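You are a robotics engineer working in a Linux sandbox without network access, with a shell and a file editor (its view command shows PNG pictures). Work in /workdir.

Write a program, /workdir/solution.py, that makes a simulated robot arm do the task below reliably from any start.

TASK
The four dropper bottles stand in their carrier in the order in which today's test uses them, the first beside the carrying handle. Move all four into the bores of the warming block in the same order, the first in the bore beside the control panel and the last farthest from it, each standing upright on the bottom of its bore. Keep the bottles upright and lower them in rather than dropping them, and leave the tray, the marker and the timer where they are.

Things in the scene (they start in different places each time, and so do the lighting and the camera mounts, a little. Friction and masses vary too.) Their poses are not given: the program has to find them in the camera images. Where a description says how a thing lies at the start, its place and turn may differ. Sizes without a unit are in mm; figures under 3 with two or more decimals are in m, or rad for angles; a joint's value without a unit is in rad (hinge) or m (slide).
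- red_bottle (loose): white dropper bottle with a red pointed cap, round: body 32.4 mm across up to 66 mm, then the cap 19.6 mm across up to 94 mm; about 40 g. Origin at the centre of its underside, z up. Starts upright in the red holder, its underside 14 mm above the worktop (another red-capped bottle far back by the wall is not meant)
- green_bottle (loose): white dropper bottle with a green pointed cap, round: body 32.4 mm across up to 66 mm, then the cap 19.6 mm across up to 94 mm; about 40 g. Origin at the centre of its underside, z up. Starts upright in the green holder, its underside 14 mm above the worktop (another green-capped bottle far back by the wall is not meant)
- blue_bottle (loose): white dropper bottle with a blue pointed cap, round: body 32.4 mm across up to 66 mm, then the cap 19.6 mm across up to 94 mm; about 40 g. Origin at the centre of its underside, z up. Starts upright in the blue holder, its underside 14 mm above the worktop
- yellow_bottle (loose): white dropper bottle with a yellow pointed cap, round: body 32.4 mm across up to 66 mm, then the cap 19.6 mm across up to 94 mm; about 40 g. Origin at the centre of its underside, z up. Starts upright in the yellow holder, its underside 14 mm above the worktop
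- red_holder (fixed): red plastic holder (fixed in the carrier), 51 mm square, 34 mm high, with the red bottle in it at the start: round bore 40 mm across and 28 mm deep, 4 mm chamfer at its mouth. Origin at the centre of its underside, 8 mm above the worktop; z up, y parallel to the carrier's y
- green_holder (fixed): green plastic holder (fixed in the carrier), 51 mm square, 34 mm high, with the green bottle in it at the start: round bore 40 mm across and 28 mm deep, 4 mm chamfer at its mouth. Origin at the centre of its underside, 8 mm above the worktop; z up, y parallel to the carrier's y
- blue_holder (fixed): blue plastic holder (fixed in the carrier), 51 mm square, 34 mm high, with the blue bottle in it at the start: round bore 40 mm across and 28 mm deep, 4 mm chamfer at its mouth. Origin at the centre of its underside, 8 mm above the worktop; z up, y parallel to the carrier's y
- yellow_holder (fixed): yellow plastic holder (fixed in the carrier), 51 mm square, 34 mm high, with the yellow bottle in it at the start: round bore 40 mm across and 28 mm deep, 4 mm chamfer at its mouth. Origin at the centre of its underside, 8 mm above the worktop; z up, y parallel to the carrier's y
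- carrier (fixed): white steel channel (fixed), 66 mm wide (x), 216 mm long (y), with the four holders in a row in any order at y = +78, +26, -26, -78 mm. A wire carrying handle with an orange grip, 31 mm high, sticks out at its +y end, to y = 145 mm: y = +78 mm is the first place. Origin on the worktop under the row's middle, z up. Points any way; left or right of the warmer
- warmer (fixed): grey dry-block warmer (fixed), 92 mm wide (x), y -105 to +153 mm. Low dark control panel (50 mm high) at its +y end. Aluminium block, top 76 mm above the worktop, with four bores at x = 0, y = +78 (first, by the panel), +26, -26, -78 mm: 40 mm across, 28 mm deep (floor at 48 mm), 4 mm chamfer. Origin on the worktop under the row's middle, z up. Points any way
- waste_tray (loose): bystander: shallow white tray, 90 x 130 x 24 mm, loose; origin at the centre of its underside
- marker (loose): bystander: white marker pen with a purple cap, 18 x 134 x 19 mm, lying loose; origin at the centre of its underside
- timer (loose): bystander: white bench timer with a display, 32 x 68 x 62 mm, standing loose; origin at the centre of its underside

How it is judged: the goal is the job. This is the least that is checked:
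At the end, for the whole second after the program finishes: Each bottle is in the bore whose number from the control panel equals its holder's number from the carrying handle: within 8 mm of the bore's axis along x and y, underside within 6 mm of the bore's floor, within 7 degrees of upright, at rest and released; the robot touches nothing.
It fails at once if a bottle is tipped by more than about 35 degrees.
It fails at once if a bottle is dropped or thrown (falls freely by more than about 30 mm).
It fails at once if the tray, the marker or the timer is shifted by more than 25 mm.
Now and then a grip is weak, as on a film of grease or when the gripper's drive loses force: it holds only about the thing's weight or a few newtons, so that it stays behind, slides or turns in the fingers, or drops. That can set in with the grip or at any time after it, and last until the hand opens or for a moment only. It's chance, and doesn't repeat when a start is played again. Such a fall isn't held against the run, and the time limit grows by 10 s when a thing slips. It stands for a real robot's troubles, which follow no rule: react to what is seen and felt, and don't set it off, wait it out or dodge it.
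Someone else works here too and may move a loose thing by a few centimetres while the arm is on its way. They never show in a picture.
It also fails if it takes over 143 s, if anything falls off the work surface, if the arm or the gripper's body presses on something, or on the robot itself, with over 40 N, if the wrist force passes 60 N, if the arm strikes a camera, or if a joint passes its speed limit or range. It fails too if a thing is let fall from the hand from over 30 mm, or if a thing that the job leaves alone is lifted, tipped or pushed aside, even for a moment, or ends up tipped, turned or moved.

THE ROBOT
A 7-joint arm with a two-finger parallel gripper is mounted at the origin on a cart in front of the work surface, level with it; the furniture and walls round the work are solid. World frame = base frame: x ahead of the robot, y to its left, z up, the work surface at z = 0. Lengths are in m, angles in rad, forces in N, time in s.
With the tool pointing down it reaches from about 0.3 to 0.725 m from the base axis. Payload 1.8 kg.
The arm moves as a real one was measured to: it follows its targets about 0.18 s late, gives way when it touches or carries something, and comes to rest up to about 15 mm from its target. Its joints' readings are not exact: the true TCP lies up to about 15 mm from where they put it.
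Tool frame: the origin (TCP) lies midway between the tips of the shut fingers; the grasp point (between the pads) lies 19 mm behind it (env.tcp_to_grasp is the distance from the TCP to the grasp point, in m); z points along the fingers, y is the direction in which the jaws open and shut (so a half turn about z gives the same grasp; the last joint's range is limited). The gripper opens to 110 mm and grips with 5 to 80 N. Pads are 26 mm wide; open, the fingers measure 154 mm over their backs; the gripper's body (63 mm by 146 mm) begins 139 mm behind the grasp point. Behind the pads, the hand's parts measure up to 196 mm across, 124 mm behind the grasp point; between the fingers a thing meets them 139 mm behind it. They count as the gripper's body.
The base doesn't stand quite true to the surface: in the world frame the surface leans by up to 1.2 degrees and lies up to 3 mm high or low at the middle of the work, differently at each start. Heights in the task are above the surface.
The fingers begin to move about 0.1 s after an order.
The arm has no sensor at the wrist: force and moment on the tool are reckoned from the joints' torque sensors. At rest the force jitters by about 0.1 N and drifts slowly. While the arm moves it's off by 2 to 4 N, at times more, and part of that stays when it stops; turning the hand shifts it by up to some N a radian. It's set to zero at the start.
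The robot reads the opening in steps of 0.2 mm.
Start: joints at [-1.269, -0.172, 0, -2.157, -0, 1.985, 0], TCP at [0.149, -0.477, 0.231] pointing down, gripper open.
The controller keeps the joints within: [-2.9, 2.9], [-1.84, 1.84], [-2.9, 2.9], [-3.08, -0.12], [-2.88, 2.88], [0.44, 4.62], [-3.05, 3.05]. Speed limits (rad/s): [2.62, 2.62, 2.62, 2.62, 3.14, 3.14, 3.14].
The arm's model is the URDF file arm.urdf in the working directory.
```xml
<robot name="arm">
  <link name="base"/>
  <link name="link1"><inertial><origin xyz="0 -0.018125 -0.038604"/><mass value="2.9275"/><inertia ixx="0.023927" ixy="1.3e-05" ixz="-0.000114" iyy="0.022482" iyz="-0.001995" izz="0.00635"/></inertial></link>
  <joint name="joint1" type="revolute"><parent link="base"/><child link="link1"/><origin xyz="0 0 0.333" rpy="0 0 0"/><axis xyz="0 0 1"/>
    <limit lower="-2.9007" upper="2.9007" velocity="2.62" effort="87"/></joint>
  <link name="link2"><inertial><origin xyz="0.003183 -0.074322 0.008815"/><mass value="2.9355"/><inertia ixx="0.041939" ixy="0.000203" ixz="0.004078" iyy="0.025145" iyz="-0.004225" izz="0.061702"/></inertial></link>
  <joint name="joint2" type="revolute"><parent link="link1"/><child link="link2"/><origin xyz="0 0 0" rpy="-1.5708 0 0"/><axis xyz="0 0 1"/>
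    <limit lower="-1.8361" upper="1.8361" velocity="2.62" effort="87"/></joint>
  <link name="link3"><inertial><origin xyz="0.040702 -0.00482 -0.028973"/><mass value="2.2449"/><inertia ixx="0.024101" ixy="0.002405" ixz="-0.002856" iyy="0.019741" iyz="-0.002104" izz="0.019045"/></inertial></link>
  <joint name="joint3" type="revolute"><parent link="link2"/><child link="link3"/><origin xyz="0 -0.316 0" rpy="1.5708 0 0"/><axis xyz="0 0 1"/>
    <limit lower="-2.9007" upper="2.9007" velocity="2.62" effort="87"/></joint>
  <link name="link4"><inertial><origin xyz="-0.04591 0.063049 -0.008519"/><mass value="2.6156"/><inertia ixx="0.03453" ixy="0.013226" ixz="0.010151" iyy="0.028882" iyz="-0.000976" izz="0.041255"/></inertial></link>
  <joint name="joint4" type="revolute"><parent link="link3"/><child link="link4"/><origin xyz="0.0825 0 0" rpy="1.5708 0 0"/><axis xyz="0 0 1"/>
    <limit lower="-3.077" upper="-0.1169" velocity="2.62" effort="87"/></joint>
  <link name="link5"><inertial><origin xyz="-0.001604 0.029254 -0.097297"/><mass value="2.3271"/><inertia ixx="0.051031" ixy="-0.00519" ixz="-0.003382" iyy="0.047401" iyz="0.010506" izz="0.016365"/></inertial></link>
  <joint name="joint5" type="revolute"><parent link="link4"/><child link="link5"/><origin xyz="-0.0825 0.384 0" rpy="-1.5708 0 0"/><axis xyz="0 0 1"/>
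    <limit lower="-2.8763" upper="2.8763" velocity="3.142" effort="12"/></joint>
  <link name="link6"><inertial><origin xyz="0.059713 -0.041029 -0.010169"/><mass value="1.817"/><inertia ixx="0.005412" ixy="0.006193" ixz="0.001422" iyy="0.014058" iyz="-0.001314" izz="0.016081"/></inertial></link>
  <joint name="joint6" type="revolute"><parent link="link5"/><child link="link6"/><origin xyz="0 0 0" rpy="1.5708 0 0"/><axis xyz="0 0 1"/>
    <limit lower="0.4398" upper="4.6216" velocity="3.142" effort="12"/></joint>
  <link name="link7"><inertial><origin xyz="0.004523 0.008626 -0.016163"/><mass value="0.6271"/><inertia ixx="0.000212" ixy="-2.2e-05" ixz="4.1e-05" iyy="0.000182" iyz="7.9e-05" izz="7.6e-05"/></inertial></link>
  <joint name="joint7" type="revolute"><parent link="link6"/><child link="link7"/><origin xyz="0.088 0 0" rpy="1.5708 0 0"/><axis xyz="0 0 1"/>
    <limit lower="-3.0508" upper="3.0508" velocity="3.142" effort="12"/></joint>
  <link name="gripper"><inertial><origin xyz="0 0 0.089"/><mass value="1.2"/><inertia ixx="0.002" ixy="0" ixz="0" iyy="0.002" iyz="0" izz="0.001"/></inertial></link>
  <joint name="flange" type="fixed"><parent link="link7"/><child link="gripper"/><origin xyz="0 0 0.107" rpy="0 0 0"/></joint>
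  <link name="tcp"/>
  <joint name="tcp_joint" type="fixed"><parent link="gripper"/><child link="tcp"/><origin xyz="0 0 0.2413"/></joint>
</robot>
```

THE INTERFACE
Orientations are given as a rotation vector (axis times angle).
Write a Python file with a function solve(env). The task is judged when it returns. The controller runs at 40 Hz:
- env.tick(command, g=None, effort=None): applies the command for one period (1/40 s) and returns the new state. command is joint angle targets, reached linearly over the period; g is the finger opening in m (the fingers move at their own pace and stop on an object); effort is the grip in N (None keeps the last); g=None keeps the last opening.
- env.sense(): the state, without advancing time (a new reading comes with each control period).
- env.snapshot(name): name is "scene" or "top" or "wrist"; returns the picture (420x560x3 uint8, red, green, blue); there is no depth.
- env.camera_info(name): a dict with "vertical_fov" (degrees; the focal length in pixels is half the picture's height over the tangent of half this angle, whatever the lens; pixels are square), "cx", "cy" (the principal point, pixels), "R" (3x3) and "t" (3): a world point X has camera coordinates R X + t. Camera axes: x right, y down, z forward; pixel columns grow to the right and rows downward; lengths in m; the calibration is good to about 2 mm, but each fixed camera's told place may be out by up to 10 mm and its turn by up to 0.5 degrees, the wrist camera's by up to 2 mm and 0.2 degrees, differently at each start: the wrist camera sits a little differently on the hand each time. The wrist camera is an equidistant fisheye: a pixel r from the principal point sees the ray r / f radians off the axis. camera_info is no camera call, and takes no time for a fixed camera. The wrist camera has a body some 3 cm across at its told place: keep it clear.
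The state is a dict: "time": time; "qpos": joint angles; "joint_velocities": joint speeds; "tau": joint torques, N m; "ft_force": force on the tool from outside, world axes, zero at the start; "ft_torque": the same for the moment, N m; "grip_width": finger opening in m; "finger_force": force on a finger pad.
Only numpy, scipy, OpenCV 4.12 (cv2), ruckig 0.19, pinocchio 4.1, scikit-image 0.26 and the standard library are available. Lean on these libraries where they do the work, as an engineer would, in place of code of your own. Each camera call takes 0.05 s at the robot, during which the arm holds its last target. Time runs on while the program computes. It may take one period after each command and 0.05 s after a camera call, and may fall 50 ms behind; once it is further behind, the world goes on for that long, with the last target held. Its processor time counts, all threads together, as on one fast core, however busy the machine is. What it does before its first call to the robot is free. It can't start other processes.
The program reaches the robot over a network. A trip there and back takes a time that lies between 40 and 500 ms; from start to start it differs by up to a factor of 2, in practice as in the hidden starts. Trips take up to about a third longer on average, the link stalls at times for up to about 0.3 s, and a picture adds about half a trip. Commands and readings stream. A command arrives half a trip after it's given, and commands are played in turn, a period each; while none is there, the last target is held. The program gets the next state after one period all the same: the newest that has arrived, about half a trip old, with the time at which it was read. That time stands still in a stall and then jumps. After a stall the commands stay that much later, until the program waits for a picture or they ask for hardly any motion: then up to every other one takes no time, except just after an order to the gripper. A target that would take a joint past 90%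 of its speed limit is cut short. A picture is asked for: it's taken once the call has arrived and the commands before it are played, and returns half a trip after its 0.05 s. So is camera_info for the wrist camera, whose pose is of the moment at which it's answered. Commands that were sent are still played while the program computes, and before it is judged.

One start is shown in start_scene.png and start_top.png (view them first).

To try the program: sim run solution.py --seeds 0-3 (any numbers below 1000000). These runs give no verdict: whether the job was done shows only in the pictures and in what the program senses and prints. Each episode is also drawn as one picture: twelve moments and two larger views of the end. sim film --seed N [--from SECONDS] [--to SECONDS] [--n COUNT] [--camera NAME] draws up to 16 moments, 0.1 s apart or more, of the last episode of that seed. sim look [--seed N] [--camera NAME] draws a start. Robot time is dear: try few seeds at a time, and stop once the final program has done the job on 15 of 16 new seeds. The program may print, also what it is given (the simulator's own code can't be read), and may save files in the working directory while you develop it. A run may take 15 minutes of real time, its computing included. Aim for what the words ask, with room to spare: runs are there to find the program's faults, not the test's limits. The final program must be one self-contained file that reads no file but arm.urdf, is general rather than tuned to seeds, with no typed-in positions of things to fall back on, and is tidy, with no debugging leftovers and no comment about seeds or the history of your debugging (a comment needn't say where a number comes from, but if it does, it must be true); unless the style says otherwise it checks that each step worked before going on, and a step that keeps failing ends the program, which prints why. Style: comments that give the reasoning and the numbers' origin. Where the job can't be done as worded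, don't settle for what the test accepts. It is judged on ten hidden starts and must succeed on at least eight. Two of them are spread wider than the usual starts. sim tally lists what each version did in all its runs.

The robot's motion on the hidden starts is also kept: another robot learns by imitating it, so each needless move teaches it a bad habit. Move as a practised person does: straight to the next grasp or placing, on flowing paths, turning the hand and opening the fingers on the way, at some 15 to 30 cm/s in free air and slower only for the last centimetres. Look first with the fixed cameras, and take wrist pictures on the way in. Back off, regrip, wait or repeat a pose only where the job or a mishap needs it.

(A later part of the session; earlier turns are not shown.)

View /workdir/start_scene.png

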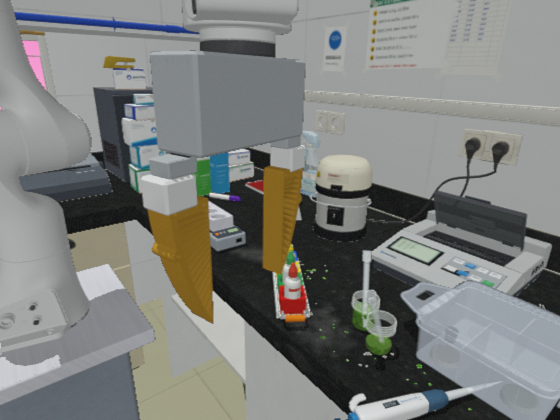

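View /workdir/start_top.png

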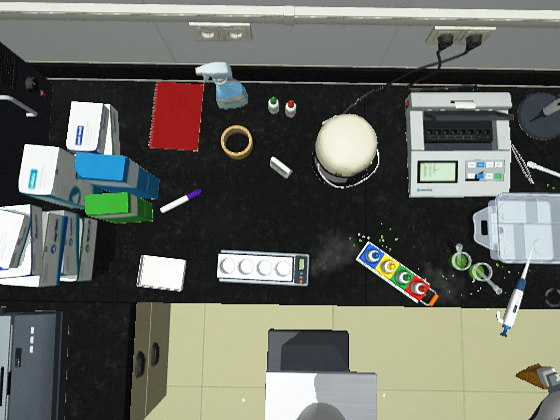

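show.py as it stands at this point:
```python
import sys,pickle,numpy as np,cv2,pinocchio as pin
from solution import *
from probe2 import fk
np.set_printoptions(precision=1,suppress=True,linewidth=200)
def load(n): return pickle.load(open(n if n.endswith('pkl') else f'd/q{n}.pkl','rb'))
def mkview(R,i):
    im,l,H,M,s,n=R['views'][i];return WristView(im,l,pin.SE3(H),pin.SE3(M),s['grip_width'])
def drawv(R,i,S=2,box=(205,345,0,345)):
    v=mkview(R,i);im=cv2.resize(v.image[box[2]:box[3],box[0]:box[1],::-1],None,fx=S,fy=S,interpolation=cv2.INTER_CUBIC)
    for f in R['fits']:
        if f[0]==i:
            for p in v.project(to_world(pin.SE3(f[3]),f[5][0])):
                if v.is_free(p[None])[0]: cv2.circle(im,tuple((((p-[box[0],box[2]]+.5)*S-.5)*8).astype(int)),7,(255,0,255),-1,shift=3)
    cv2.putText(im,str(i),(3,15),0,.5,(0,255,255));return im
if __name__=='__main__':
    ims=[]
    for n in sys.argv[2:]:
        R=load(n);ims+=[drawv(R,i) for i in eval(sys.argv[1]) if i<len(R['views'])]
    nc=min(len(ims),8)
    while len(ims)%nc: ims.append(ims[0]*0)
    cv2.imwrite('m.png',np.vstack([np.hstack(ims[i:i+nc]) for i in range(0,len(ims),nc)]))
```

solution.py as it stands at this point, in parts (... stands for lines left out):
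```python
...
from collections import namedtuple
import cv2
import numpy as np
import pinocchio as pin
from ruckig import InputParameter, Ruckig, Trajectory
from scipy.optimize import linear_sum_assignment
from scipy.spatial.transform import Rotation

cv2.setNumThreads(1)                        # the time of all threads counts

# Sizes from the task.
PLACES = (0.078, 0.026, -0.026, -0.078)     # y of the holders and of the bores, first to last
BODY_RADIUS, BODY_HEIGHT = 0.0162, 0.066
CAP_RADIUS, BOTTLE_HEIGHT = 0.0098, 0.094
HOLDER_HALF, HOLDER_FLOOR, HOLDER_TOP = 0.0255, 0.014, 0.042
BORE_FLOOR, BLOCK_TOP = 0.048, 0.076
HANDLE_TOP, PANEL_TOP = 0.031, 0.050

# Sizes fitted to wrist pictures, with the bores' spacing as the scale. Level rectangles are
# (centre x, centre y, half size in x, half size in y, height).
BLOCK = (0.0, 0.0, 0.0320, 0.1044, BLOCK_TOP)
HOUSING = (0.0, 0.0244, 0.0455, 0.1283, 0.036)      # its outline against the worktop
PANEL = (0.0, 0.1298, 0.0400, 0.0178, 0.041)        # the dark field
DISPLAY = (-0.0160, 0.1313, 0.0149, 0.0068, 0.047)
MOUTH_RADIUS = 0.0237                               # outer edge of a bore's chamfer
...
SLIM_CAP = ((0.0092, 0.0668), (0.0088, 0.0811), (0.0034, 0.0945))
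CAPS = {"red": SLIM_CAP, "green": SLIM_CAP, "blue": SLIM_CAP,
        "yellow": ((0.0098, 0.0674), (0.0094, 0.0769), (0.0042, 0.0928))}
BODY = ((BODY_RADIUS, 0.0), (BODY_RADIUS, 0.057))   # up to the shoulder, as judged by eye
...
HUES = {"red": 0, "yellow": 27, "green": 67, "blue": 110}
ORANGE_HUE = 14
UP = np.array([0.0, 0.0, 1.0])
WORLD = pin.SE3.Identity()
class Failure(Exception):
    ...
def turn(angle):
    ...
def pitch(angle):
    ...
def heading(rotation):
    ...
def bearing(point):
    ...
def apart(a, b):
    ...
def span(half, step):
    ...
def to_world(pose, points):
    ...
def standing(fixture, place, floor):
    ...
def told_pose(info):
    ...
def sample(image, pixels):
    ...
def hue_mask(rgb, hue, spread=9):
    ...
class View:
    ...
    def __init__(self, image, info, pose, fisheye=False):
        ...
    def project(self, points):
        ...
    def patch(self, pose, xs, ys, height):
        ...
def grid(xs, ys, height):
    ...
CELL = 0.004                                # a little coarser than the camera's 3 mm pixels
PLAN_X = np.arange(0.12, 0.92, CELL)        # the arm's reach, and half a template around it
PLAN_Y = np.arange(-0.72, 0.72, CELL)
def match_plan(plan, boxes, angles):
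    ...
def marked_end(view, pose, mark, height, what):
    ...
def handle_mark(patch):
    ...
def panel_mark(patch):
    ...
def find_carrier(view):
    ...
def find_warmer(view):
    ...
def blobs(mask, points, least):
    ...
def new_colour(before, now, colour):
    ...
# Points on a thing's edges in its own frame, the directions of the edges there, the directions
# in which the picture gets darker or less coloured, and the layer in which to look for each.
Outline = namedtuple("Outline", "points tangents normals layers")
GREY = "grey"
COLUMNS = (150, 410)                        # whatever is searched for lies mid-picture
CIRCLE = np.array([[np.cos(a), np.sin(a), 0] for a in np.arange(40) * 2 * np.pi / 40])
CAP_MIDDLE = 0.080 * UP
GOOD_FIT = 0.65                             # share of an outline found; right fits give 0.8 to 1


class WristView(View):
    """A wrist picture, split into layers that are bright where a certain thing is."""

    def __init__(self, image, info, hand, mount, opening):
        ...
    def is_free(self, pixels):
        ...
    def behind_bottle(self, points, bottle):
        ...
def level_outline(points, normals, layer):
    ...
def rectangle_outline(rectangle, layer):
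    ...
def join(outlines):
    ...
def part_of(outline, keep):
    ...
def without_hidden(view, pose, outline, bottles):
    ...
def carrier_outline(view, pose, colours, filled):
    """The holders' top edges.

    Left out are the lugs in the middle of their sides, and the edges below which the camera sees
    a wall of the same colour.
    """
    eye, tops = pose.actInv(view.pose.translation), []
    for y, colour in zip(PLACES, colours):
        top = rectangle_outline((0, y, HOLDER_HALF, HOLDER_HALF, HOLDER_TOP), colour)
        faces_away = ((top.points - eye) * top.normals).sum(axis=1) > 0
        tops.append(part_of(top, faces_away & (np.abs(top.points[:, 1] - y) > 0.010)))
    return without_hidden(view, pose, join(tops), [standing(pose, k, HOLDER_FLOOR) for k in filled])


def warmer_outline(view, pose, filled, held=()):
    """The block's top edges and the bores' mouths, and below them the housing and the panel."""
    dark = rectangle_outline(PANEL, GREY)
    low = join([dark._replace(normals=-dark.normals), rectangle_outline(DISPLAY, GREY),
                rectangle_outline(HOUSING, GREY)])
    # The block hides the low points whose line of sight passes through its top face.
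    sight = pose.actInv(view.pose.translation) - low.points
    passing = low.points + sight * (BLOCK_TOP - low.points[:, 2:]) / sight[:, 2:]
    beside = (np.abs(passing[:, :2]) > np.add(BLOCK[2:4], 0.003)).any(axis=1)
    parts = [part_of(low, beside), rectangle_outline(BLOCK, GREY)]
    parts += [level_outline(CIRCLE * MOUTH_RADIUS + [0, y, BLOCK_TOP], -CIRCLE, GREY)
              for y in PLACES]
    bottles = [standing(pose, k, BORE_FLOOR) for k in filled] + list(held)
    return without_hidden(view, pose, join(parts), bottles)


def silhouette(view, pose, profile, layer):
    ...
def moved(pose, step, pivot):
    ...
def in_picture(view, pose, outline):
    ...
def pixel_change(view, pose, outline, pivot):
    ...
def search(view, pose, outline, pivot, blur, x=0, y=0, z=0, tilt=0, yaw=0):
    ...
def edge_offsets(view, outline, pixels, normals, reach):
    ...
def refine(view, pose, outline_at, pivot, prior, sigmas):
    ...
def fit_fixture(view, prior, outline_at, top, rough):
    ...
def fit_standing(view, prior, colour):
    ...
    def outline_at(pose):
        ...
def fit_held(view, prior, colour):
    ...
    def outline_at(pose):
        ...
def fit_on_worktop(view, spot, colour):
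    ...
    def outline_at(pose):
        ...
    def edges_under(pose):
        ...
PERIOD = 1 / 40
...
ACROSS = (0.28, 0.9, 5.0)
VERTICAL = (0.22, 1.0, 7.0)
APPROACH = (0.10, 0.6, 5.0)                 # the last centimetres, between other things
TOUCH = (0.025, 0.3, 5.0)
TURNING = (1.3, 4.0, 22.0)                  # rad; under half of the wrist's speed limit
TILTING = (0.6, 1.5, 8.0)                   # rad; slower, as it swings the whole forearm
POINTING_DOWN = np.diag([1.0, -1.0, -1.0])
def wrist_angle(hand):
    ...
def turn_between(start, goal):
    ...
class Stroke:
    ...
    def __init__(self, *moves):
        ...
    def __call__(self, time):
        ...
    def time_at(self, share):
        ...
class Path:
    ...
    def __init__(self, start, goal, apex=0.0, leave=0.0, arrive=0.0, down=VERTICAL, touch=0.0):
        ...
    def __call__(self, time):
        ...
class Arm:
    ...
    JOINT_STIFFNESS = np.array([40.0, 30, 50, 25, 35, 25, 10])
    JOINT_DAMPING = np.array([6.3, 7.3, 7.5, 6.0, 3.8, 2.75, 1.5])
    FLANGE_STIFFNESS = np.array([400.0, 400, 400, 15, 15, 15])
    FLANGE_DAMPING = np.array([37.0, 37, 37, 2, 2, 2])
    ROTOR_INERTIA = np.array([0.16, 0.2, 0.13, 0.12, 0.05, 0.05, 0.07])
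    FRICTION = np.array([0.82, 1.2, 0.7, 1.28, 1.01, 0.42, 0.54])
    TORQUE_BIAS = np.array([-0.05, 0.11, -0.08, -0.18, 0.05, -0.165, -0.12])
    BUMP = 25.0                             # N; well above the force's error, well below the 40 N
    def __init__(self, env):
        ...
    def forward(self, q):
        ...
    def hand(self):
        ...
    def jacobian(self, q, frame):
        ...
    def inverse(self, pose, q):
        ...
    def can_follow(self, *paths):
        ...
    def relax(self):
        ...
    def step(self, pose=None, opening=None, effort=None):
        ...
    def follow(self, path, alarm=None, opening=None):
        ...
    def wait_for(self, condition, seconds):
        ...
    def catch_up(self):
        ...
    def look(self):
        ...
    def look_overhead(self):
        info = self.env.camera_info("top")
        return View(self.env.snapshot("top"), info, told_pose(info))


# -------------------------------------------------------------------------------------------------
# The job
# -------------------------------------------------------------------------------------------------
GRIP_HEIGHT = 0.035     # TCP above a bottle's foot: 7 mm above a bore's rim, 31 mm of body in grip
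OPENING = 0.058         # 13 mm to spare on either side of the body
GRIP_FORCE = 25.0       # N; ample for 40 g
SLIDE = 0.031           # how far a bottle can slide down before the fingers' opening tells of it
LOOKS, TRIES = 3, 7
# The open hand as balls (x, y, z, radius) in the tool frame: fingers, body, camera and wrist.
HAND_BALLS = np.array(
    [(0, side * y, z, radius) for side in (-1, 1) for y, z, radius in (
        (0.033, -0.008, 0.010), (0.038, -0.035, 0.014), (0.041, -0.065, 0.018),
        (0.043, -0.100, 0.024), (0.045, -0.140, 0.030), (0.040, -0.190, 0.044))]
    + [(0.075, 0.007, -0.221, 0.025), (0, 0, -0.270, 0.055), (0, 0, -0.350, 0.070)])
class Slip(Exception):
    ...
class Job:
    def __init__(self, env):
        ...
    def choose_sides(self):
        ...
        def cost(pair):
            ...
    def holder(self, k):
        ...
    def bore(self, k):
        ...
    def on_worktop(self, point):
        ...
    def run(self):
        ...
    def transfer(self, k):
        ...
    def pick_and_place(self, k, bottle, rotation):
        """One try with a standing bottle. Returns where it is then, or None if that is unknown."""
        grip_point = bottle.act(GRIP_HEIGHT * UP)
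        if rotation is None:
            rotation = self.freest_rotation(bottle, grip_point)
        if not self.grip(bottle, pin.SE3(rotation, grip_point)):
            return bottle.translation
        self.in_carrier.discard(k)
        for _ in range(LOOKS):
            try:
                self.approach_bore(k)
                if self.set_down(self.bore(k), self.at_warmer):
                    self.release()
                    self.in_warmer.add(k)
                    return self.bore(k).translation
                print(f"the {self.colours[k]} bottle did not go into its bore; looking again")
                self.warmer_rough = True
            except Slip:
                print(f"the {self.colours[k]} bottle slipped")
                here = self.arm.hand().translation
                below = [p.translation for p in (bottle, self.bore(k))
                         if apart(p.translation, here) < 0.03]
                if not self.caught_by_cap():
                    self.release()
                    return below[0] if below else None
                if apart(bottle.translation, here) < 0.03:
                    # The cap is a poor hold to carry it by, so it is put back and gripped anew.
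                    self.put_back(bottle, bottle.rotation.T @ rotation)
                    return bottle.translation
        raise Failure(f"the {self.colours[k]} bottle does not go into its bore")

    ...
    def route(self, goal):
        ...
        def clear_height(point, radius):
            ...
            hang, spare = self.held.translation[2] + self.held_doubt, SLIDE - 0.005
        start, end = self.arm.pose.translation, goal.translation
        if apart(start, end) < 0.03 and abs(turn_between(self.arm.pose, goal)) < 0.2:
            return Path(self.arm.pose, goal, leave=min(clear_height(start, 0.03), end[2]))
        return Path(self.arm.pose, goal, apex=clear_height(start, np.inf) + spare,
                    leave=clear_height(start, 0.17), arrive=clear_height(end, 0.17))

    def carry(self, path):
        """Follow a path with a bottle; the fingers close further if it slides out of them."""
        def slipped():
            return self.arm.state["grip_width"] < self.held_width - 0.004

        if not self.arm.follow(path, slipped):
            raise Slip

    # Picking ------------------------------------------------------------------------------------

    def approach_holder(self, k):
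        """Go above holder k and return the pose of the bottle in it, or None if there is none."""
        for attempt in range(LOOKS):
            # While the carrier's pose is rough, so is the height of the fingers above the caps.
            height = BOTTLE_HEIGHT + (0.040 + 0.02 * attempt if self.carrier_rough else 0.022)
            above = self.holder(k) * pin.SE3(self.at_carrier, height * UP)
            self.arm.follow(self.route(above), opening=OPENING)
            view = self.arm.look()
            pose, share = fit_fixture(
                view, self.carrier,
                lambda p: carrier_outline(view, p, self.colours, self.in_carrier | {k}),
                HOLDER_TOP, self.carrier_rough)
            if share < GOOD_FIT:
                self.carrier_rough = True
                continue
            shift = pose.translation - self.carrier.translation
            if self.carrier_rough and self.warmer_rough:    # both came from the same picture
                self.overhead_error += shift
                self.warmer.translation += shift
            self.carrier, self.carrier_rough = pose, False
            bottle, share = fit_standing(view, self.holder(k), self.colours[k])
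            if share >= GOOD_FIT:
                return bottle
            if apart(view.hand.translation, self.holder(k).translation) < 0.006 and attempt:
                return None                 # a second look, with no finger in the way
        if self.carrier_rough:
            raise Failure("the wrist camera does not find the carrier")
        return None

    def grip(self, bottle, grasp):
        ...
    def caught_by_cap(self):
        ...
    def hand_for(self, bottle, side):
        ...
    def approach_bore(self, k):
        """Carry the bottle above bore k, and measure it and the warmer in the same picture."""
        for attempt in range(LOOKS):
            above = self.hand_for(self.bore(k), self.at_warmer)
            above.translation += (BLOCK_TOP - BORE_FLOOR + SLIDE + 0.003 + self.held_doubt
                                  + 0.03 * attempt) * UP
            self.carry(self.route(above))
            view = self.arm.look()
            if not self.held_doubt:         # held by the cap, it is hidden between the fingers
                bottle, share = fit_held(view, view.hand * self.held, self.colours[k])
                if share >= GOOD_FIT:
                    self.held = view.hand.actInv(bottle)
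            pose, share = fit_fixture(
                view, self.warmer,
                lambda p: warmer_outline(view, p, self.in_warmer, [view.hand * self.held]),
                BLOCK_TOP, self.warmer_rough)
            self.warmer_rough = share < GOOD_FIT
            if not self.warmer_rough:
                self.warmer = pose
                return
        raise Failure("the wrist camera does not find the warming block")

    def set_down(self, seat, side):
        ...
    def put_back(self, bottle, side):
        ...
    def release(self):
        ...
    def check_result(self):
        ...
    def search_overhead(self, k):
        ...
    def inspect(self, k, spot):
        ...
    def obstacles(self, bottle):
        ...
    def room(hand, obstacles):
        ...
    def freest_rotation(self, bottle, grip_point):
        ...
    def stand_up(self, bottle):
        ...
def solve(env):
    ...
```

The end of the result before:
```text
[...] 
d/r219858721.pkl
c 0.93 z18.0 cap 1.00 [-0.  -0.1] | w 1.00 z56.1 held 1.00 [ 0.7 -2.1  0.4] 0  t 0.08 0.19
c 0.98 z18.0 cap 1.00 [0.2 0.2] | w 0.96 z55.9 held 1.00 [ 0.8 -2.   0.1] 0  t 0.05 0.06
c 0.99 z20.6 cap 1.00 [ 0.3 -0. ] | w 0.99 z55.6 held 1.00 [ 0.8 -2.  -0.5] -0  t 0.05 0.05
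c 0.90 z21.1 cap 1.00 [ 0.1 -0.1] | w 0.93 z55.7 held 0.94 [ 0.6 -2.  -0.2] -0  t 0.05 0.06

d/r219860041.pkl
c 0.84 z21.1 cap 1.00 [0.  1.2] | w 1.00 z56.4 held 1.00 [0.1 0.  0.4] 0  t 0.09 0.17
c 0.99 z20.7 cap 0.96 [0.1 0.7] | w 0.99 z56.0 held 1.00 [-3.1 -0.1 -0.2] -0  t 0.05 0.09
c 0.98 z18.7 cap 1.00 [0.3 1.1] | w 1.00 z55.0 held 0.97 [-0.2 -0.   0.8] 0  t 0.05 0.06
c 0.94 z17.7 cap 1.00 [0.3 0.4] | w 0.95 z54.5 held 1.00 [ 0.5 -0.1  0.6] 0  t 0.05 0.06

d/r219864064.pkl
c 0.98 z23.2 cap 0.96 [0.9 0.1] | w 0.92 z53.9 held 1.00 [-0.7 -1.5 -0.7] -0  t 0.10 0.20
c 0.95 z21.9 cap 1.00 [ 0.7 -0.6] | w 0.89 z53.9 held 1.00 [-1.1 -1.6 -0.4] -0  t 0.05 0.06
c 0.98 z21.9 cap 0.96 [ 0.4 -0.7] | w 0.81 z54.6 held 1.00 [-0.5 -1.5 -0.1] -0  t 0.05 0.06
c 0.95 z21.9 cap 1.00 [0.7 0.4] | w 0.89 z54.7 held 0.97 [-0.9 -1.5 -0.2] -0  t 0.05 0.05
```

```bash
cd /workdir; cat > off2.py <<'E'
from show import *
import glob,time
rng=np.random.default_rng(0);ims=[]
for n in sorted(glob.glob('d/r*.pkl')):
    R=load(n);_,im,i,_=R['pics'][0];top=View(im,i,told_pose(i));c,col=find_carrier(top)
    for j in (0,1,3,7):
        if j>=len(R['views']): continue
        v=mkview(R,j);F=[f for f in R['fits'] if f[0]==j];k=j//2
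        if not F: continue
        T=pin.SE3([f for f in F if f[1]=='fix'][0][3])
        f=(lambda p:carrier_outline(v,p,col,range(4))) if j==0 else (lambda p:warmer_outline(v,p,range(k),[pin.SE3(F[0][3])]));z=HOLDER_TOP if j==0 else BLOCK_TOP
        T,q0=fit_fixture(v,T,f,z,True);E=[];Q=[]
        if j==0 and q0<.85: R['fits']=[(0,0,0,T.homogeneous,0,tuple(f(T)))]+[x for x in R['fits'] if x[0]];ims.append(drawv(R,0,3))
        for t in range(10):
            P=pin.SE3(turn(heading(T.rotation)+rng.uniform(-.04,.04)),T.translation+rng.uniform(-1,1,3)*[.022,.022,.014])
            p,q=fit_fixture(v,P,f,z,True);E.append((standing(p,k,z).translation-standing(T,k,z).translation)*1e3);Q.append(q)
        E=np.abs(E);print(n,j,'q %.2f min %.2f'%(q0,min(Q)),'max err',E.max(0),[(e,round(q,2)) for e,q in zip(E,Q) if e[:2].max()>2 or e[2]>4])
cv2.imwrite('m.png',np.hstack(ims))
E
python off2.py
```

View /workdir/m.png

```text
d/r219490331.pkl 0 q 0.70 min 0.60 max err [0.9 0.9 3.6] []
d/r219490331.pkl 1 q 0.99 min 0.99 max err [0. 0. 0.] []
d/r219490331.pkl 3 q 0.97 min 0.97 max err [0.  0.  0.1] []
d/r219490331.pkl 7 q 0.94 min 0.92 max err [0.  0.1 0.3] []
d/r219496364.pkl 0 q 0.92 min 0.88 max err [0.4 0.4 2. ] []
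d/r219496364.pkl 1 q 0.98 min 0.98 max err [0.  0.1 0.1] []
d/r219496364.pkl 3 q 0.95 min 0.94 max err [0.  0.  0.1] []
d/r219496364.pkl 7 q 0.98 min 0.98 max err [0.  0.  0.1] []
d/r219497805.pkl 0 q 0.84 min 0.84 max err [0.1 0.3 1.1] []
d/r219497805.pkl 1 q 0.98 min 0.98 max err [0.  0.  0.1] []
d/r219497805.pkl 3 q 0.99 min 0.98 max err [0. 0. 0.] []
d/r219497805.pkl 7 q 0.91 min 0.62 max err [5.8 0.5 0.5] [(array([5.7, 0.5, 0.4]), np.float64(0.62)), (array([5.7, 0.5, 0.4]), np.float64(0.62)), (array([5.7, 0.5, 0. ]), np.float64(0.63)), (array([5.8, 0.5, 0.5]), np.float64(0.62)), (array([5.7, 0.5, 0.2]), np.float64(0.62))]
d/r219730878.pkl 0 q 0.95 min 0.95 max err [0.1 0.3 0.9] []
d/r219730878.pkl 1 q 0.91 min 0.91 max err [0.  0.  0.1] []
d/r219730878.pkl 3 q 0.89 min 0.89 max err [0.  0.  0.1] []
d/r219730878.pkl 7 q 1.00 min 0.68 max err [12.4  6.3  0.7] [(array([12.4,  6.3,  0.7]), np.float64(0.68))]
d/r219739132.pkl 0 q 0.89 min 0.88 max err [0.2 0.3 0.5] []
d/r219739132.pkl 1 q 0.95 min 0.93 max err [0.1 0.  0.1] []
d/r219739132.pkl 3 q 0.94 min 0.93 max err [0.1 0.  0. ] []
d/r219739132.pkl 7 q 0.94 min 0.63 max err [16.6 10.6  1.1] [(array([16.6, 10.6,  1.1]), np.float64(0.63))]
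d/r219743182.pkl 0 q 0.92 min 0.92 max err [0.2 0.2 0.9] []
d/r219743182.pkl 1 q 0.95 min 0.95 max err [0. 0. 0.] []
d/r219743182.pkl 3 q 0.99 min 0.99 max err [0. 0. 0.] []
d/r219743182.pkl 7 q 1.00 min 1.00 max err [0.  0.  0.1] []
d/r219751217.pkl 0 q 0.85 min 0.85 max err [0.2 0.  0.7] []
d/r219751217.pkl 1 q 1.00 min 0.99 max err [0.1 0.1 0.1] []
d/r219751217.pkl 3 q 0.99 min 0.99 max err [0. 0. 0.] []
d/r219855572.pkl 0 q 0.90 min 0.88 max err [0.4 0.2 1.3] []
d/r219855572.pkl 1 q 0.99 min 0.98 max err [0.  0.  0.4] []
d/r219855572.pkl 3 q 0.98 min 0.97 max err [0. 0. 0.] []
d/r219855572.pkl 7 q 0.92 min 0.92 max err [0.1 0.  0.3] []
d/r219858721.pkl 0 q 0.93 min 0.93 max err [0.2 0.2 0.9] []
d/r219858721.pkl 1 q 1.00 min 1.00 max err [0.  0.  0.1] []
d/r219858721.pkl 3 q 0.97 min 0.96 max err [0. 0. 0.] []
d/r219858721.pkl 7 q 0.93 min 0.70 max err [4.1 2.8 0.3] [(array([4.1, 2.8, 0.2]), np.float64(0.7))]
d/r219860041.pkl 0 q 0.84 min 0.84 max err [0.1 0.  0.7] []
d/r219860041.pkl 1 q 1.00 min 1.00 max err [0.  0.  0.2] []
d/r219860041.pkl 3 q 0.99 min 0.98 max err [0.  0.1 0.5] []
d/r219860041.pkl 7 q 0.97 min 0.67 max err [3.  5.6 0.3] [(array([3. , 5.6, 0. ]), np.float64(0.67))]
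d/r219864064.pkl 0 q 0.98 min 0.98 max err [0.  0.  0.1] []
d/r219864064.pkl 1 q 0.92 min 0.92 max err [0.  0.  0.1] []
d/r219864064.pkl 3 q 0.89 min 0.89 max err [0. 0. 0.] []
d/r219864064.pkl 7 q 0.89 min 0.88 max err [0.  0.  0.1] []
```

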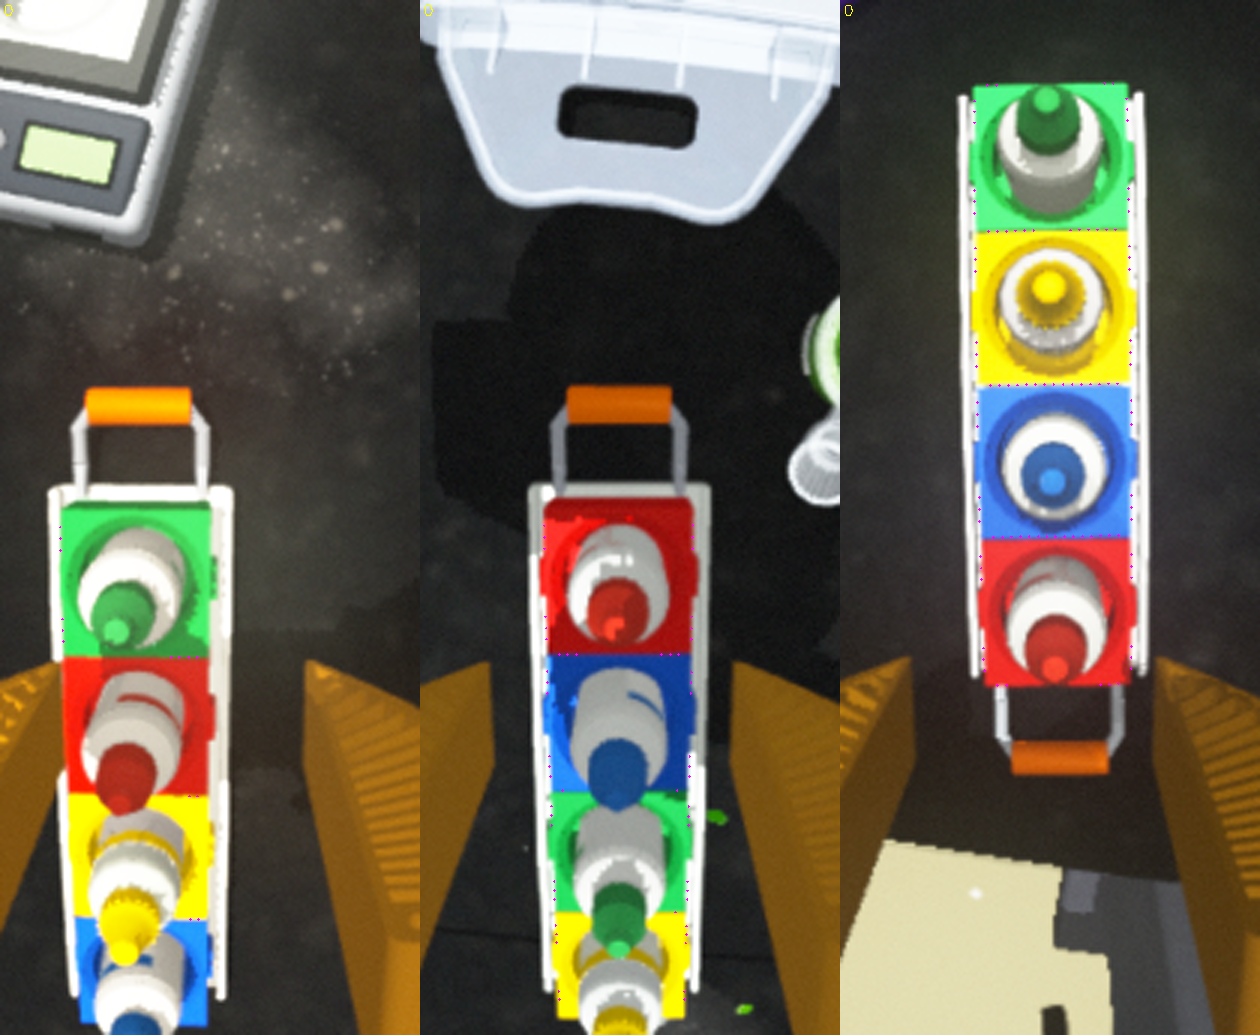

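```bash
cd /workdir; python - <<'E'
s=open('solution.py').read()
def rep(a,b):
    global s
    assert s.count(a)==1,a
    s=s.replace(a,b)
rep("HOLDER_HALF, HOLDER_FLOOR, HOLDER_TOP = 0.0255, 0.014, 0.042","HOLDER_HALF, HOLDER_FOOT, HOLDER_FLOOR, HOLDER_TOP = 0.0255, 0.008, 0.014, 0.042")
a=s.index('''    """The holders' top edges.''');b=s.index('def warmer_outline')
s=s[:a]+'''    """Where each holder's colour ends.

    That is at the top edges that face away from the camera, but for the lugs in the middle of
    the sides, and at the foot of an end wall that faces it.
    """
    eye, parts = pose.actInv(view.pose.translation), []
    for y, colour in zip(PLACES, colours):
        top, foot = (rectangle_outline((0, y, HOLDER_HALF, HOLDER_HALF, height), colour)
                     for height in (HOLDER_TOP, HOLDER_FOOT))
        faces_away = ((top.points - eye) * top.normals).sum(axis=1) > 0
        at_end = np.abs(top.points[:, 1]) > PLACES[0] + HOLDER_HALF - 0.001
        parts += [part_of(top, faces_away & (np.abs(top.points[:, 1] - y) > 0.010)),
                  part_of(foot, ~faces_away & at_end)]
    bottles = [standing(pose, k, HOLDER_FLOOR) for k in filled]
    return without_hidden(view, pose, join(parts), bottles)


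'''+s[b:]
rep("GOOD_FIT = 0.65                             # share of an outline found; right fits give 0.8 to 1",
"""# Share of an outline that must be found. Right fits mostly give 0.8 to 1. A wrong fit of the
# warmer, with its many parallel edges, can give 0.7; the coloured things are less easily mistaken.
GOOD_GREY_FIT, GOOD_FIT = 0.73, 0.6""")
rep("GRIP_HEIGHT = 0.035     # TCP above a bottle's foot: 7 mm above a bore's rim, 31 mm of body in grip","GRIP_HEIGHT = 0.036     # TCP above a bottle's foot: 8 mm above a bore's rim, 30 mm of body in grip")
rep("SLIDE = 0.031 ","SLIDE = 0.030 ")
rep("LOOKS, TRIES = 3, 7","LOOKS, TRIES = 4, 7")
a=s.index('    def approach_holder');b=s.index('    def grip(')
s=s[:a]+'''    def survey(self, fixture, side):
        """The hand's pose that has the camera high above the middle of a row, for a second look."""
        return fixture * pin.SE3(side, 0.22 * UP + side @ [-0.075, 0, 0])

    def approach_holder(self, k):
        """Go above holder k and return the pose of the bottle in it, or None if there is none."""
        surveying = False
        for _ in range(LOOKS):
            # While the carrier's pose is rough, so is the height of the fingers above the caps.
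            rough = self.carrier_rough
            above = self.holder(k) * pin.SE3(self.at_carrier,
                                             (BOTTLE_HEIGHT + (0.040 if rough else 0.022)) * UP)
            goal = self.survey(self.carrier, self.at_carrier) if surveying else above
            self.arm.follow(self.route(goal), opening=OPENING)
            view = self.arm.look()
            pose, share = fit_fixture(
                view, self.carrier,
                lambda p: carrier_outline(view, p, self.colours, self.in_carrier | {k}),
                HOLDER_TOP, rough)
            self.carrier_rough = share < GOOD_FIT
            if not self.carrier_rough:
                if rough and self.warmer_rough:     # both poses came from the same picture
                    self.overhead_error += pose.translation - self.carrier.translation
                    self.warmer.translation += pose.translation - self.carrier.translation
                self.carrier = pose
                bottle, share = fit_standing(view, self.holder(k), self.colours[k])
                # After a rough approach, a finger may be hiding the cap.
                if not surveying and (share >= GOOD_FIT or not rough):
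                    return bottle if share >= GOOD_FIT else None
            surveying = self.carrier_rough
        raise Failure("the wrist camera does not find the carrier")

'''+s[b:]
a=s.index('        for attempt in range(LOOKS):\n            above = self.hand_for');b=s.index('            view = self.arm.look()\n            if not self.held_doubt')
s=s[:a]+'''        surveying = False
        for _ in range(LOOKS):
            above = self.hand_for(self.bore(k), self.at_warmer)
            above.translation += (BLOCK_TOP - BORE_FLOOR + SLIDE + 0.003 + self.held_doubt) * UP
            self.carry(self.route(self.survey(self.warmer, self.at_warmer) if surveying else above))
'''+s[b:]
rep('''            self.warmer_rough = share < GOOD_FIT
            if not self.warmer_rough:
                self.warmer = pose
                return
''','''            self.warmer_rough = share < GOOD_GREY_FIT
            if not self.warmer_rough:
                self.warmer = pose
                if not surveying:
                    return
            surveying = self.warmer_rough
''')
rep('''looking again")
                self.warmer_rough = True
''','''looking again")
''')
# survey belongs with the getting-about helpers
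a=s.index('    def survey(');b=s.index('    def approach_holder');t=s[a:b];s=s[:a]+s[b:]
rep('    def carry(self, path):',t+'    def carry(self, path):')
open('solution.py','w').write(s)
E
python off2.py 2>&1| grep " 0 q"; cat solution.py rec.py > dev.py; sim run dev.py --seeds 11-16
```

```text
d/r219490331.pkl 0 q 1.00 min 0.93 max err [0.6 0.5 2.6] []
d/r219496364.pkl 0 q 0.91 min 0.90 max err [0.2 0.3 1.3] []
d/r219497805.pkl 0 q 0.87 min 0.87 max err [0.  0.2 0.5] []
d/r219730878.pkl 0 q 0.85 min 0.85 max err [0.  0.1 0.5] []
d/r219739132.pkl 0 q 0.89 min 0.88 max err [0.2 0.3 0.5] []
d/r219743182.pkl 0 q 0.94 min 0.94 max err [0.1 0.1 0.3] []
d/r219751217.pkl 0 q 0.91 min 0.90 max err [0.1 0.  0.7] []
d/r219855572.pkl 0 q 0.92 min 0.89 max err [0.2 0.1 0.6] []
d/r219858721.pkl 0 q 0.94 min 0.94 max err [0.1 0.1 0.6] []
d/r219860041.pkl 0 q 0.84 min 0.84 max err [0.1 0.  0.7] []
d/r219864064.pkl 0 q 0.98 min 0.98 max err [0.  0.  0.1] []
seed 11: ran (35.16 s, 0.23 s of it while the program computed)
  peaks (forces smoothed over 0.04 s; joint_speed as a share of its limit): {'wrist_N': 6.32, 'joint_speed': 0.25}
  printed:
       v0 fixture 0.92 [-13.4, 12.0, 4.5] [0.0, 0.0, -2.0] |   v0 standing 1.00 [0.7, -1.4, -0.0] 
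       v1 held 0.97 [0.3, 0.3, 0.4] [-0.0, 0.0, -0.0] |   v1 fixture 0.90 [-8.2, -1.1, -2.7] [1.0, 1.0, 2.0] |   t 8.7 seat True [0.2, -0.7, -0.5]
       v2 fixture 0.94 [-0.9, -0.5, 0.5] [0.0, 0.0, -0.0] |   v2 standing 1.00 [0.7, -0.6, -0.1] 
       v3 held 1.00 [0.5, 0.2, -0.3] [-0.0, -0.0, 0.0] |   v3 fixture 0.94 [-0.9, -1.1, -0.5] [-0.0, 0.0, 0.0] |   t 16.7 seat True [0.5, -0.3, 0.6]
       v4 fixture 0.95 [0.1, 0.6, 1.0] [0.0, 0.0, -0.0] |   v4 standing 0.96 [0.6, -0.2, -0.1] 
       v5 held 1.00 [1.4, 0.3, -0.4] [-0.0, -0.0, 0.0] |   v5 fixture 0.92 [-1.0, -0.7, 0.6] [-0.0, 0.0, 0.0] |   t 24.7 seat True [1.1, -1.0, 1.5]
       v6 fixture 0.83 [-1.4, -1.6, 0.1] [0.0, 0.0, 0.0] |   v6 standing 1.00 [0.7, 0.2, -0.1] 
       v7 held 1.00 [0.3, 0.3, 0.1] [-0.0, -0.0, 0.0] |   v7 fixture 0.97 [-0.8, -0.7, 0.8] [-0.0, 0.0, -0.0] |   t 32.5 seat True [0.7, -1.0, -2.3]
       v8 standing 1.00 [-0.3, 3.7, 0.1] 
       v8 standing 1.00 [-1.0, 2.1, -0.3] 
       v8 standing 1.00 [-1.1, 1.9, -0.3] 
       v8 standing 1.00 [-0.0, 1.0, -0.0] 
    all four bottles are in the warmer: yellow, red, blue, green
    d/q220598208.pkl
seed 12: ran (43.38 s, 0.21 s of it while the program computed)
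  peaks (forces smoothed over 0.04 s; joint_speed as a share of its limit): {'wrist_N': 7.33, 'joint_speed': 0.31}
  printed:
       v0 fixture 0.94 [3.6, 16.3, 4.7] [1.0, 0.0, 1.0] |   v0 standing 1.00 [0.3, -1.2, -0.1] 
       v1 held 1.00 [0.8, -0.7, 0.6] [-0.0, 0.0, -0.0] |   v1 fixture 0.95 [11.4, 5.4, 3.2] [2.0, 0.0, 0.0] |   t 10.0 seat True [0.1, -0.0, -2.1]
       v2 fixture 0.96 [-0.5, -0.7, -0.0] [0.0, 0.0, -0.0] |   v2 standing 0.92 [0.2, -1.0, -0.1] 
       v3 held 1.00 [0.5, -0.9, 0.3] [-0.0, 0.0, -0.0] |   v3 fixture 0.90 [-0.6, -0.3, 0.4] [-0.0, 0.0, 0.0] |   t 19.1 seat True [0.8, -0.3, 0.2]
       v4 fixture 0.92 [-0.9, 0.4, 2.7] [0.0, -0.0, -0.0] |   v4 standing 0.92 [0.2, -0.8, -0.1] 
    the blue bottle slipped
       v5 fixture 0.95 [0.3, -0.2, -0.3] [0.0, -0.0, 0.0] |   v5 standing 0.96 [0.6, -1.0, -0.1] 
       v6 held 1.00 [0.3, -0.7, -0.2] [-0.0, -0.0, 0.0] |   v6 fixture 0.79 [-0.6, -0.5, 0.2] [-0.0, 0.0, -0.0] |   t 31.6 seat True [2.0, 0.3, 2.7]
       v7 fixture 0.83 [-1.1, -0.6, 0.7] [0.0, -0.0, 0.0] |   v7 standing 1.00 [0.3, -0.7, -0.0] 
       v8 held 1.00 [0.1, -0.6, -0.3] [-0.0, -0.0, 0.0] |   v8 fixture 0.93 [-1.2, 0.0, 1.2] [0.0, 0.0, 0.0] |   t 40.6 seat True [2.6, -2.7, 2.8]
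       v9 standing 1.00 [-0.2, 1.7, -0.1] 
       v9 standing 0.94 [-0.8, 3.1, -0.2] 
       v9 standing 1.00 [-2.0, 1.1, -0.3] 
       v9 standing 1.00 [-0.9, 3.2, -0.0] 
    all four bottles are in the warmer: red, green, blue, yellow
    d/q220640501.pkl
seed 13: ran (41.07 s, 0.17 s of it while the program computed)
  peaks (forces smoothed over 0.04 s; joint_speed as a share of its limit): {'wrist_N': 6.46, 'joint_speed': 0.59}
  printed:
       v0 fixture 0.90 [6.6, -0.6, 7.8] [0.0, 0.0, 1.0] |   v0 standing 1.00 [0.2, -0.3, -0.0] 
       v1 held 0.97 [0.9, 0.3, 1.0] [-0.0, 0.0, -0.0] |   v1 fixture 0.96 [-1.2, 6.7, -0.9] [0.0, 0.0, -0.0] |   t 11.0 seat True [1.0, -0.2, -1.2]
       v2 fixture 0.95 [-2.2, -1.4, 0.9] [0.0, 0.0, 0.0] |   v2 standing 1.00 [0.5, 0.1, 0.0] 
       v3 held 0.97 [-0.4, 0.4, 0.7] [0.0, 0.0, -0.0] |   v3 fixture 0.96 [-0.8, -1.0, 0.5] [-0.0, 0.0, -0.0] |   t 20.6 seat True [1.2, -0.5, -1.0]
       v4 fixture 0.97 [0.7, 1.7, 3.8] [0.0, -0.0, -0.0] |   v4 standing 1.00 [0.4, -0.1, -0.1] 
       v5 held 1.00 [0.3, 0.4, -0.5] [-0.0, -0.0, 0.0] |   v5 fixture 0.96 [-0.7, -1.1, 0.8] [-0.0, 0.0, 0.0] |   t 29.9 seat True [2.1, -0.0, 0.7]
       v6 fixture 0.95 [-0.8, -0.1, 0.1] [0.0, -0.0, -0.0] |   v6 standing 1.00 [0.4, -0.4, -0.0] 
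       v7 held 1.00 [0.2, 0.5, 0.2] [-0.0, 0.0, 0.0] |   v7 fixture 0.94 [-0.3, -0.5, 1.0] [0.0, 0.0, -0.0] |   t 38.2 seat True [2.7, -0.6, 0.5]
       v8 standing 1.00 [-1.7, 0.2, 0.0] 
       v8 standing 1.00 [-2.6, 1.3, -0.0] 
       v8 standing 1.00 [-3.1, 2.3, 0.2] 
    all four bottles are in the warmer: red, green, blue, yellow
    d/q220600325.pkl
seed 14: ran (39.94 s, 0.23 s of it while the program computed)
  peaks (forces smoothed over 0.04 s; joint_speed as a share of its limit): {'wrist_N': 7.33, 'joint_speed': 0.29}
  printed:
       v0 fixture 0.97 [-18.5, 1.7, 7.2] [0.0, 0.0, 0.0] |   v0 standing 0.96 [0.9, 0.6, -0.1] 
       v1 held 1.00 [-1.0, -0.3, -0.2] [-0.0, -0.0, -0.0] |   v1 fixture 0.97 [-6.3, 0.8, 1.0] [-1.0, 1.0, 1.0] |   t 8.8 seat True [1.9, -0.6, 4.0]
       v2 fixture 0.95 [-0.3, -0.1, -0.7] [-0.0, 0.0, -0.0] |   v2 standing 1.00 [0.8, 0.5, -0.1] 
    the blue bottle slipped
       v3 fixture 0.96 [-0.0, -0.0, -0.1] [-0.0, 0.0, 0.0] |   v3 standing 1.00 [1.9, 0.1, -0.1] 
       v4 held 1.00 [0.1, -0.7, 0.6] [0.0, 0.0, -0.0] |   v4 fixture 0.95 [-0.4, 0.2, -0.6] [-0.0, 0.0, 0.0] |   t 20.6 seat True [1.9, -0.7, 1.8]
       v5 fixture 0.90 [0.0, 0.3, -0.8] [-0.0, 0.0, -0.0] |   v5 standing 0.96 [0.6, -0.1, 0.1] 
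       v6 held 1.00 [0.4, -0.7, 0.6] [0.0, 0.0, -0.0] |   v6 fixture 0.98 [-0.5, 0.2, -0.6] [-0.0, 0.0, -0.0] |   t 28.7 seat True [1.0, -0.3, 0.9]
       v7 fixture 0.89 [0.2, -0.2, -0.0] [-0.0, 0.0, 0.0] |   v7 standing 1.00 [0.7, 1.0, 0.1] 
       v8 held 0.94 [-0.1, -0.6, 0.7] [0.0, 0.0, -0.0] |   v8 fixture 0.94 [-0.4, 0.9, -0.3] [0.0, 0.0, -0.0] |   t 37.2 seat True [0.7, -0.2, 1.0]
       v9 standing 1.00 [-2.1, -3.1, -0.1] 
       v9 standing 1.00 [-1.8, -2.4, -0.0] 
       v9 standing 1.00 [-2.0, -1.5, 0.1] 
    all four bottles are in the warmer: red, blue, green, yellow
    d/q220627750.pkl
seed 15: ran (35.55 s, 0.17 s of it while the program computed)
  peaks (forces smoothed over 0.04 s; joint_speed as a share of its limit): {'wrist_N': 7.15, 'joint_speed': 0.59}
  printed:
       v0 fixture 0.98 [4.1, 16.3, -0.1] [1.0, 0.0, 1.0] |   v0 standing 0.96 [-0.2, -0.1, -0.1] 
       v1 held 1.00 [-1.6, -2.7, -0.5] [-0.0, -0.0, -0.0] |   v1 fixture 0.90 [-4.2, 14.9, 3.3] [1.0, -0.0, 0.0] |   t 9.5 seat True [1.7, -1.0, 1.7]
       v2 fixture 0.89 [-1.3, -0.0, 0.7] [0.0, 0.0, 0.0] |   v2 standing 1.00 [0.3, -0.7, -0.1] 
       v3 held 1.00 [-1.6, -2.8, -0.5] [0.0, -0.0, -0.0] |   v3 fixture 0.95 [-0.4, -0.2, -0.5] [-0.0, 0.0, 0.0] |   t 17.8 seat True [2.4, 1.0, 2.0]
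       v4 fixture 0.93 [-0.7, -0.3, -0.5] [0.0, 0.0, 0.0] |   v4 standing 1.00 [0.6, 1.3, -0.1] 
       v5 held 1.00 [-2.5, -3.0, 0.1] [0.0, -0.0, 0.0] |   v5 fixture 0.93 [-0.3, -0.4, 0.3] [-0.0, -0.0, -0.0] |   t 25.4 seat True [2.8, -0.8, 0.9]
       v6 fixture 0.96 [-1.1, -1.3, 1.0] [-0.0, 0.0, 0.0] |   v6 standing 0.83 [1.1, 3.7, 0.1] 
       v7 held 1.00 [-5.0, -2.9, 0.1] [0.0, 0.0, -0.0] |   v7 fixture 0.97 [-0.3, 0.1, 0.0] [0.0, 0.0, 0.0] |   t 33.0 seat True [3.3, -0.2, 1.4]
       v8 standing 0.75 [3.0, 3.7, 0.1] 
       v8 standing 1.00 [1.8, 1.9, -0.2] 
       v8 standing 1.00 [3.9, 1.2, 0.4] 
       v8 standing 1.00 [3.5, 2.1, 0.0] 
    all four bottles are in the warmer: blue, red, yellow, green
    d/q220728026.pkl
seed 16: ran (37.83 s, 0.22 s of it while the program computed)
  peaks (forces smoothed over 0.04 s; joint_speed as a share of its limit): {'wrist_N': 7.56, 'joint_speed': 0.32}
  printed:
       v0 fixture 0.78 [2.5, 11.3, 4.5] [-0.0, 0.0, -1.0] |   v0 standing 1.00 [-0.7, 1.2, 0.1] 
       v1 held 1.00 [-1.6, -1.1, 7.8] [0.0, -0.0, -0.0] |   v1 fixture 0.98 [-9.3, 2.3, 6.8] [-0.0, 1.0, 0.0] |   t 10.4 seat True [2.5, -0.6, 3.6]
       v2 fixture 0.96 [-1.4, 1.8, 2.6] [0.0, -0.0, 0.0] |   v2 standing 1.00 [-0.5, -0.5, 0.1] 
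       v3 held 0.91 [0.3, -1.1, 0.7] [0.0, 0.0, -0.0] |   v3 fixture 0.98 [0.2, -0.0, 0.2] [0.0, 0.0, -0.0] |   t 19.1 seat True [1.0, 0.1, -0.6]
       v4 fixture 0.99 [0.9, 1.4, 3.4] [0.0, -0.0, 0.0] |   v4 standing 0.96 [-0.4, -0.3, -0.0] 
       v5 held 1.00 [-0.0, -1.2, -0.0] [0.0, -0.0, -0.0] |   v5 fixture 0.98 [-0.0, -0.4, -0.3] [0.0, -0.0, -0.0] |   t 27.3 seat True [1.7, -0.0, 2.3]
       v6 fixture 0.99 [-0.3, 0.2, 0.7] [0.0, -0.0, -0.0] |   v6 standing 0.96 [-0.4, 0.1, -0.0] 
       v7 held 1.00 [0.1, -1.1, -0.4] [0.0, -0.0, 0.0] |   v7 fixture 0.94 [0.1, 0.1, 0.5] [0.0, -0.0, -0.0] |   t 35.2 seat True [1.2, 0.1, 2.1]
       v8 standing 0.91 [-2.1, 3.3, 0.2] 
       v8 standing 0.74 [-2.9, 4.8, 0.2] 
       v8 standing 1.00 [-2.4, 0.1, 0.1] 
    all four bottles are in the warmer: blue, yellow, green, red
    d/q220725471.pkl
seed 11 drawn, picture: /workdir/pics/film_24_11.png
seed 12 drawn, picture: /workdir/pics/film_24_12.png
seed 13 drawn, picture: /workdir/pics/film_24_13.png
seed 14 drawn, picture: /workdir/pics/film_24_14.png
seed 15 drawn, picture: /workdir/pics/film_24_15.png
seed 16 drawn, picture: /workdir/pics/film_24_16.png
6 run
```

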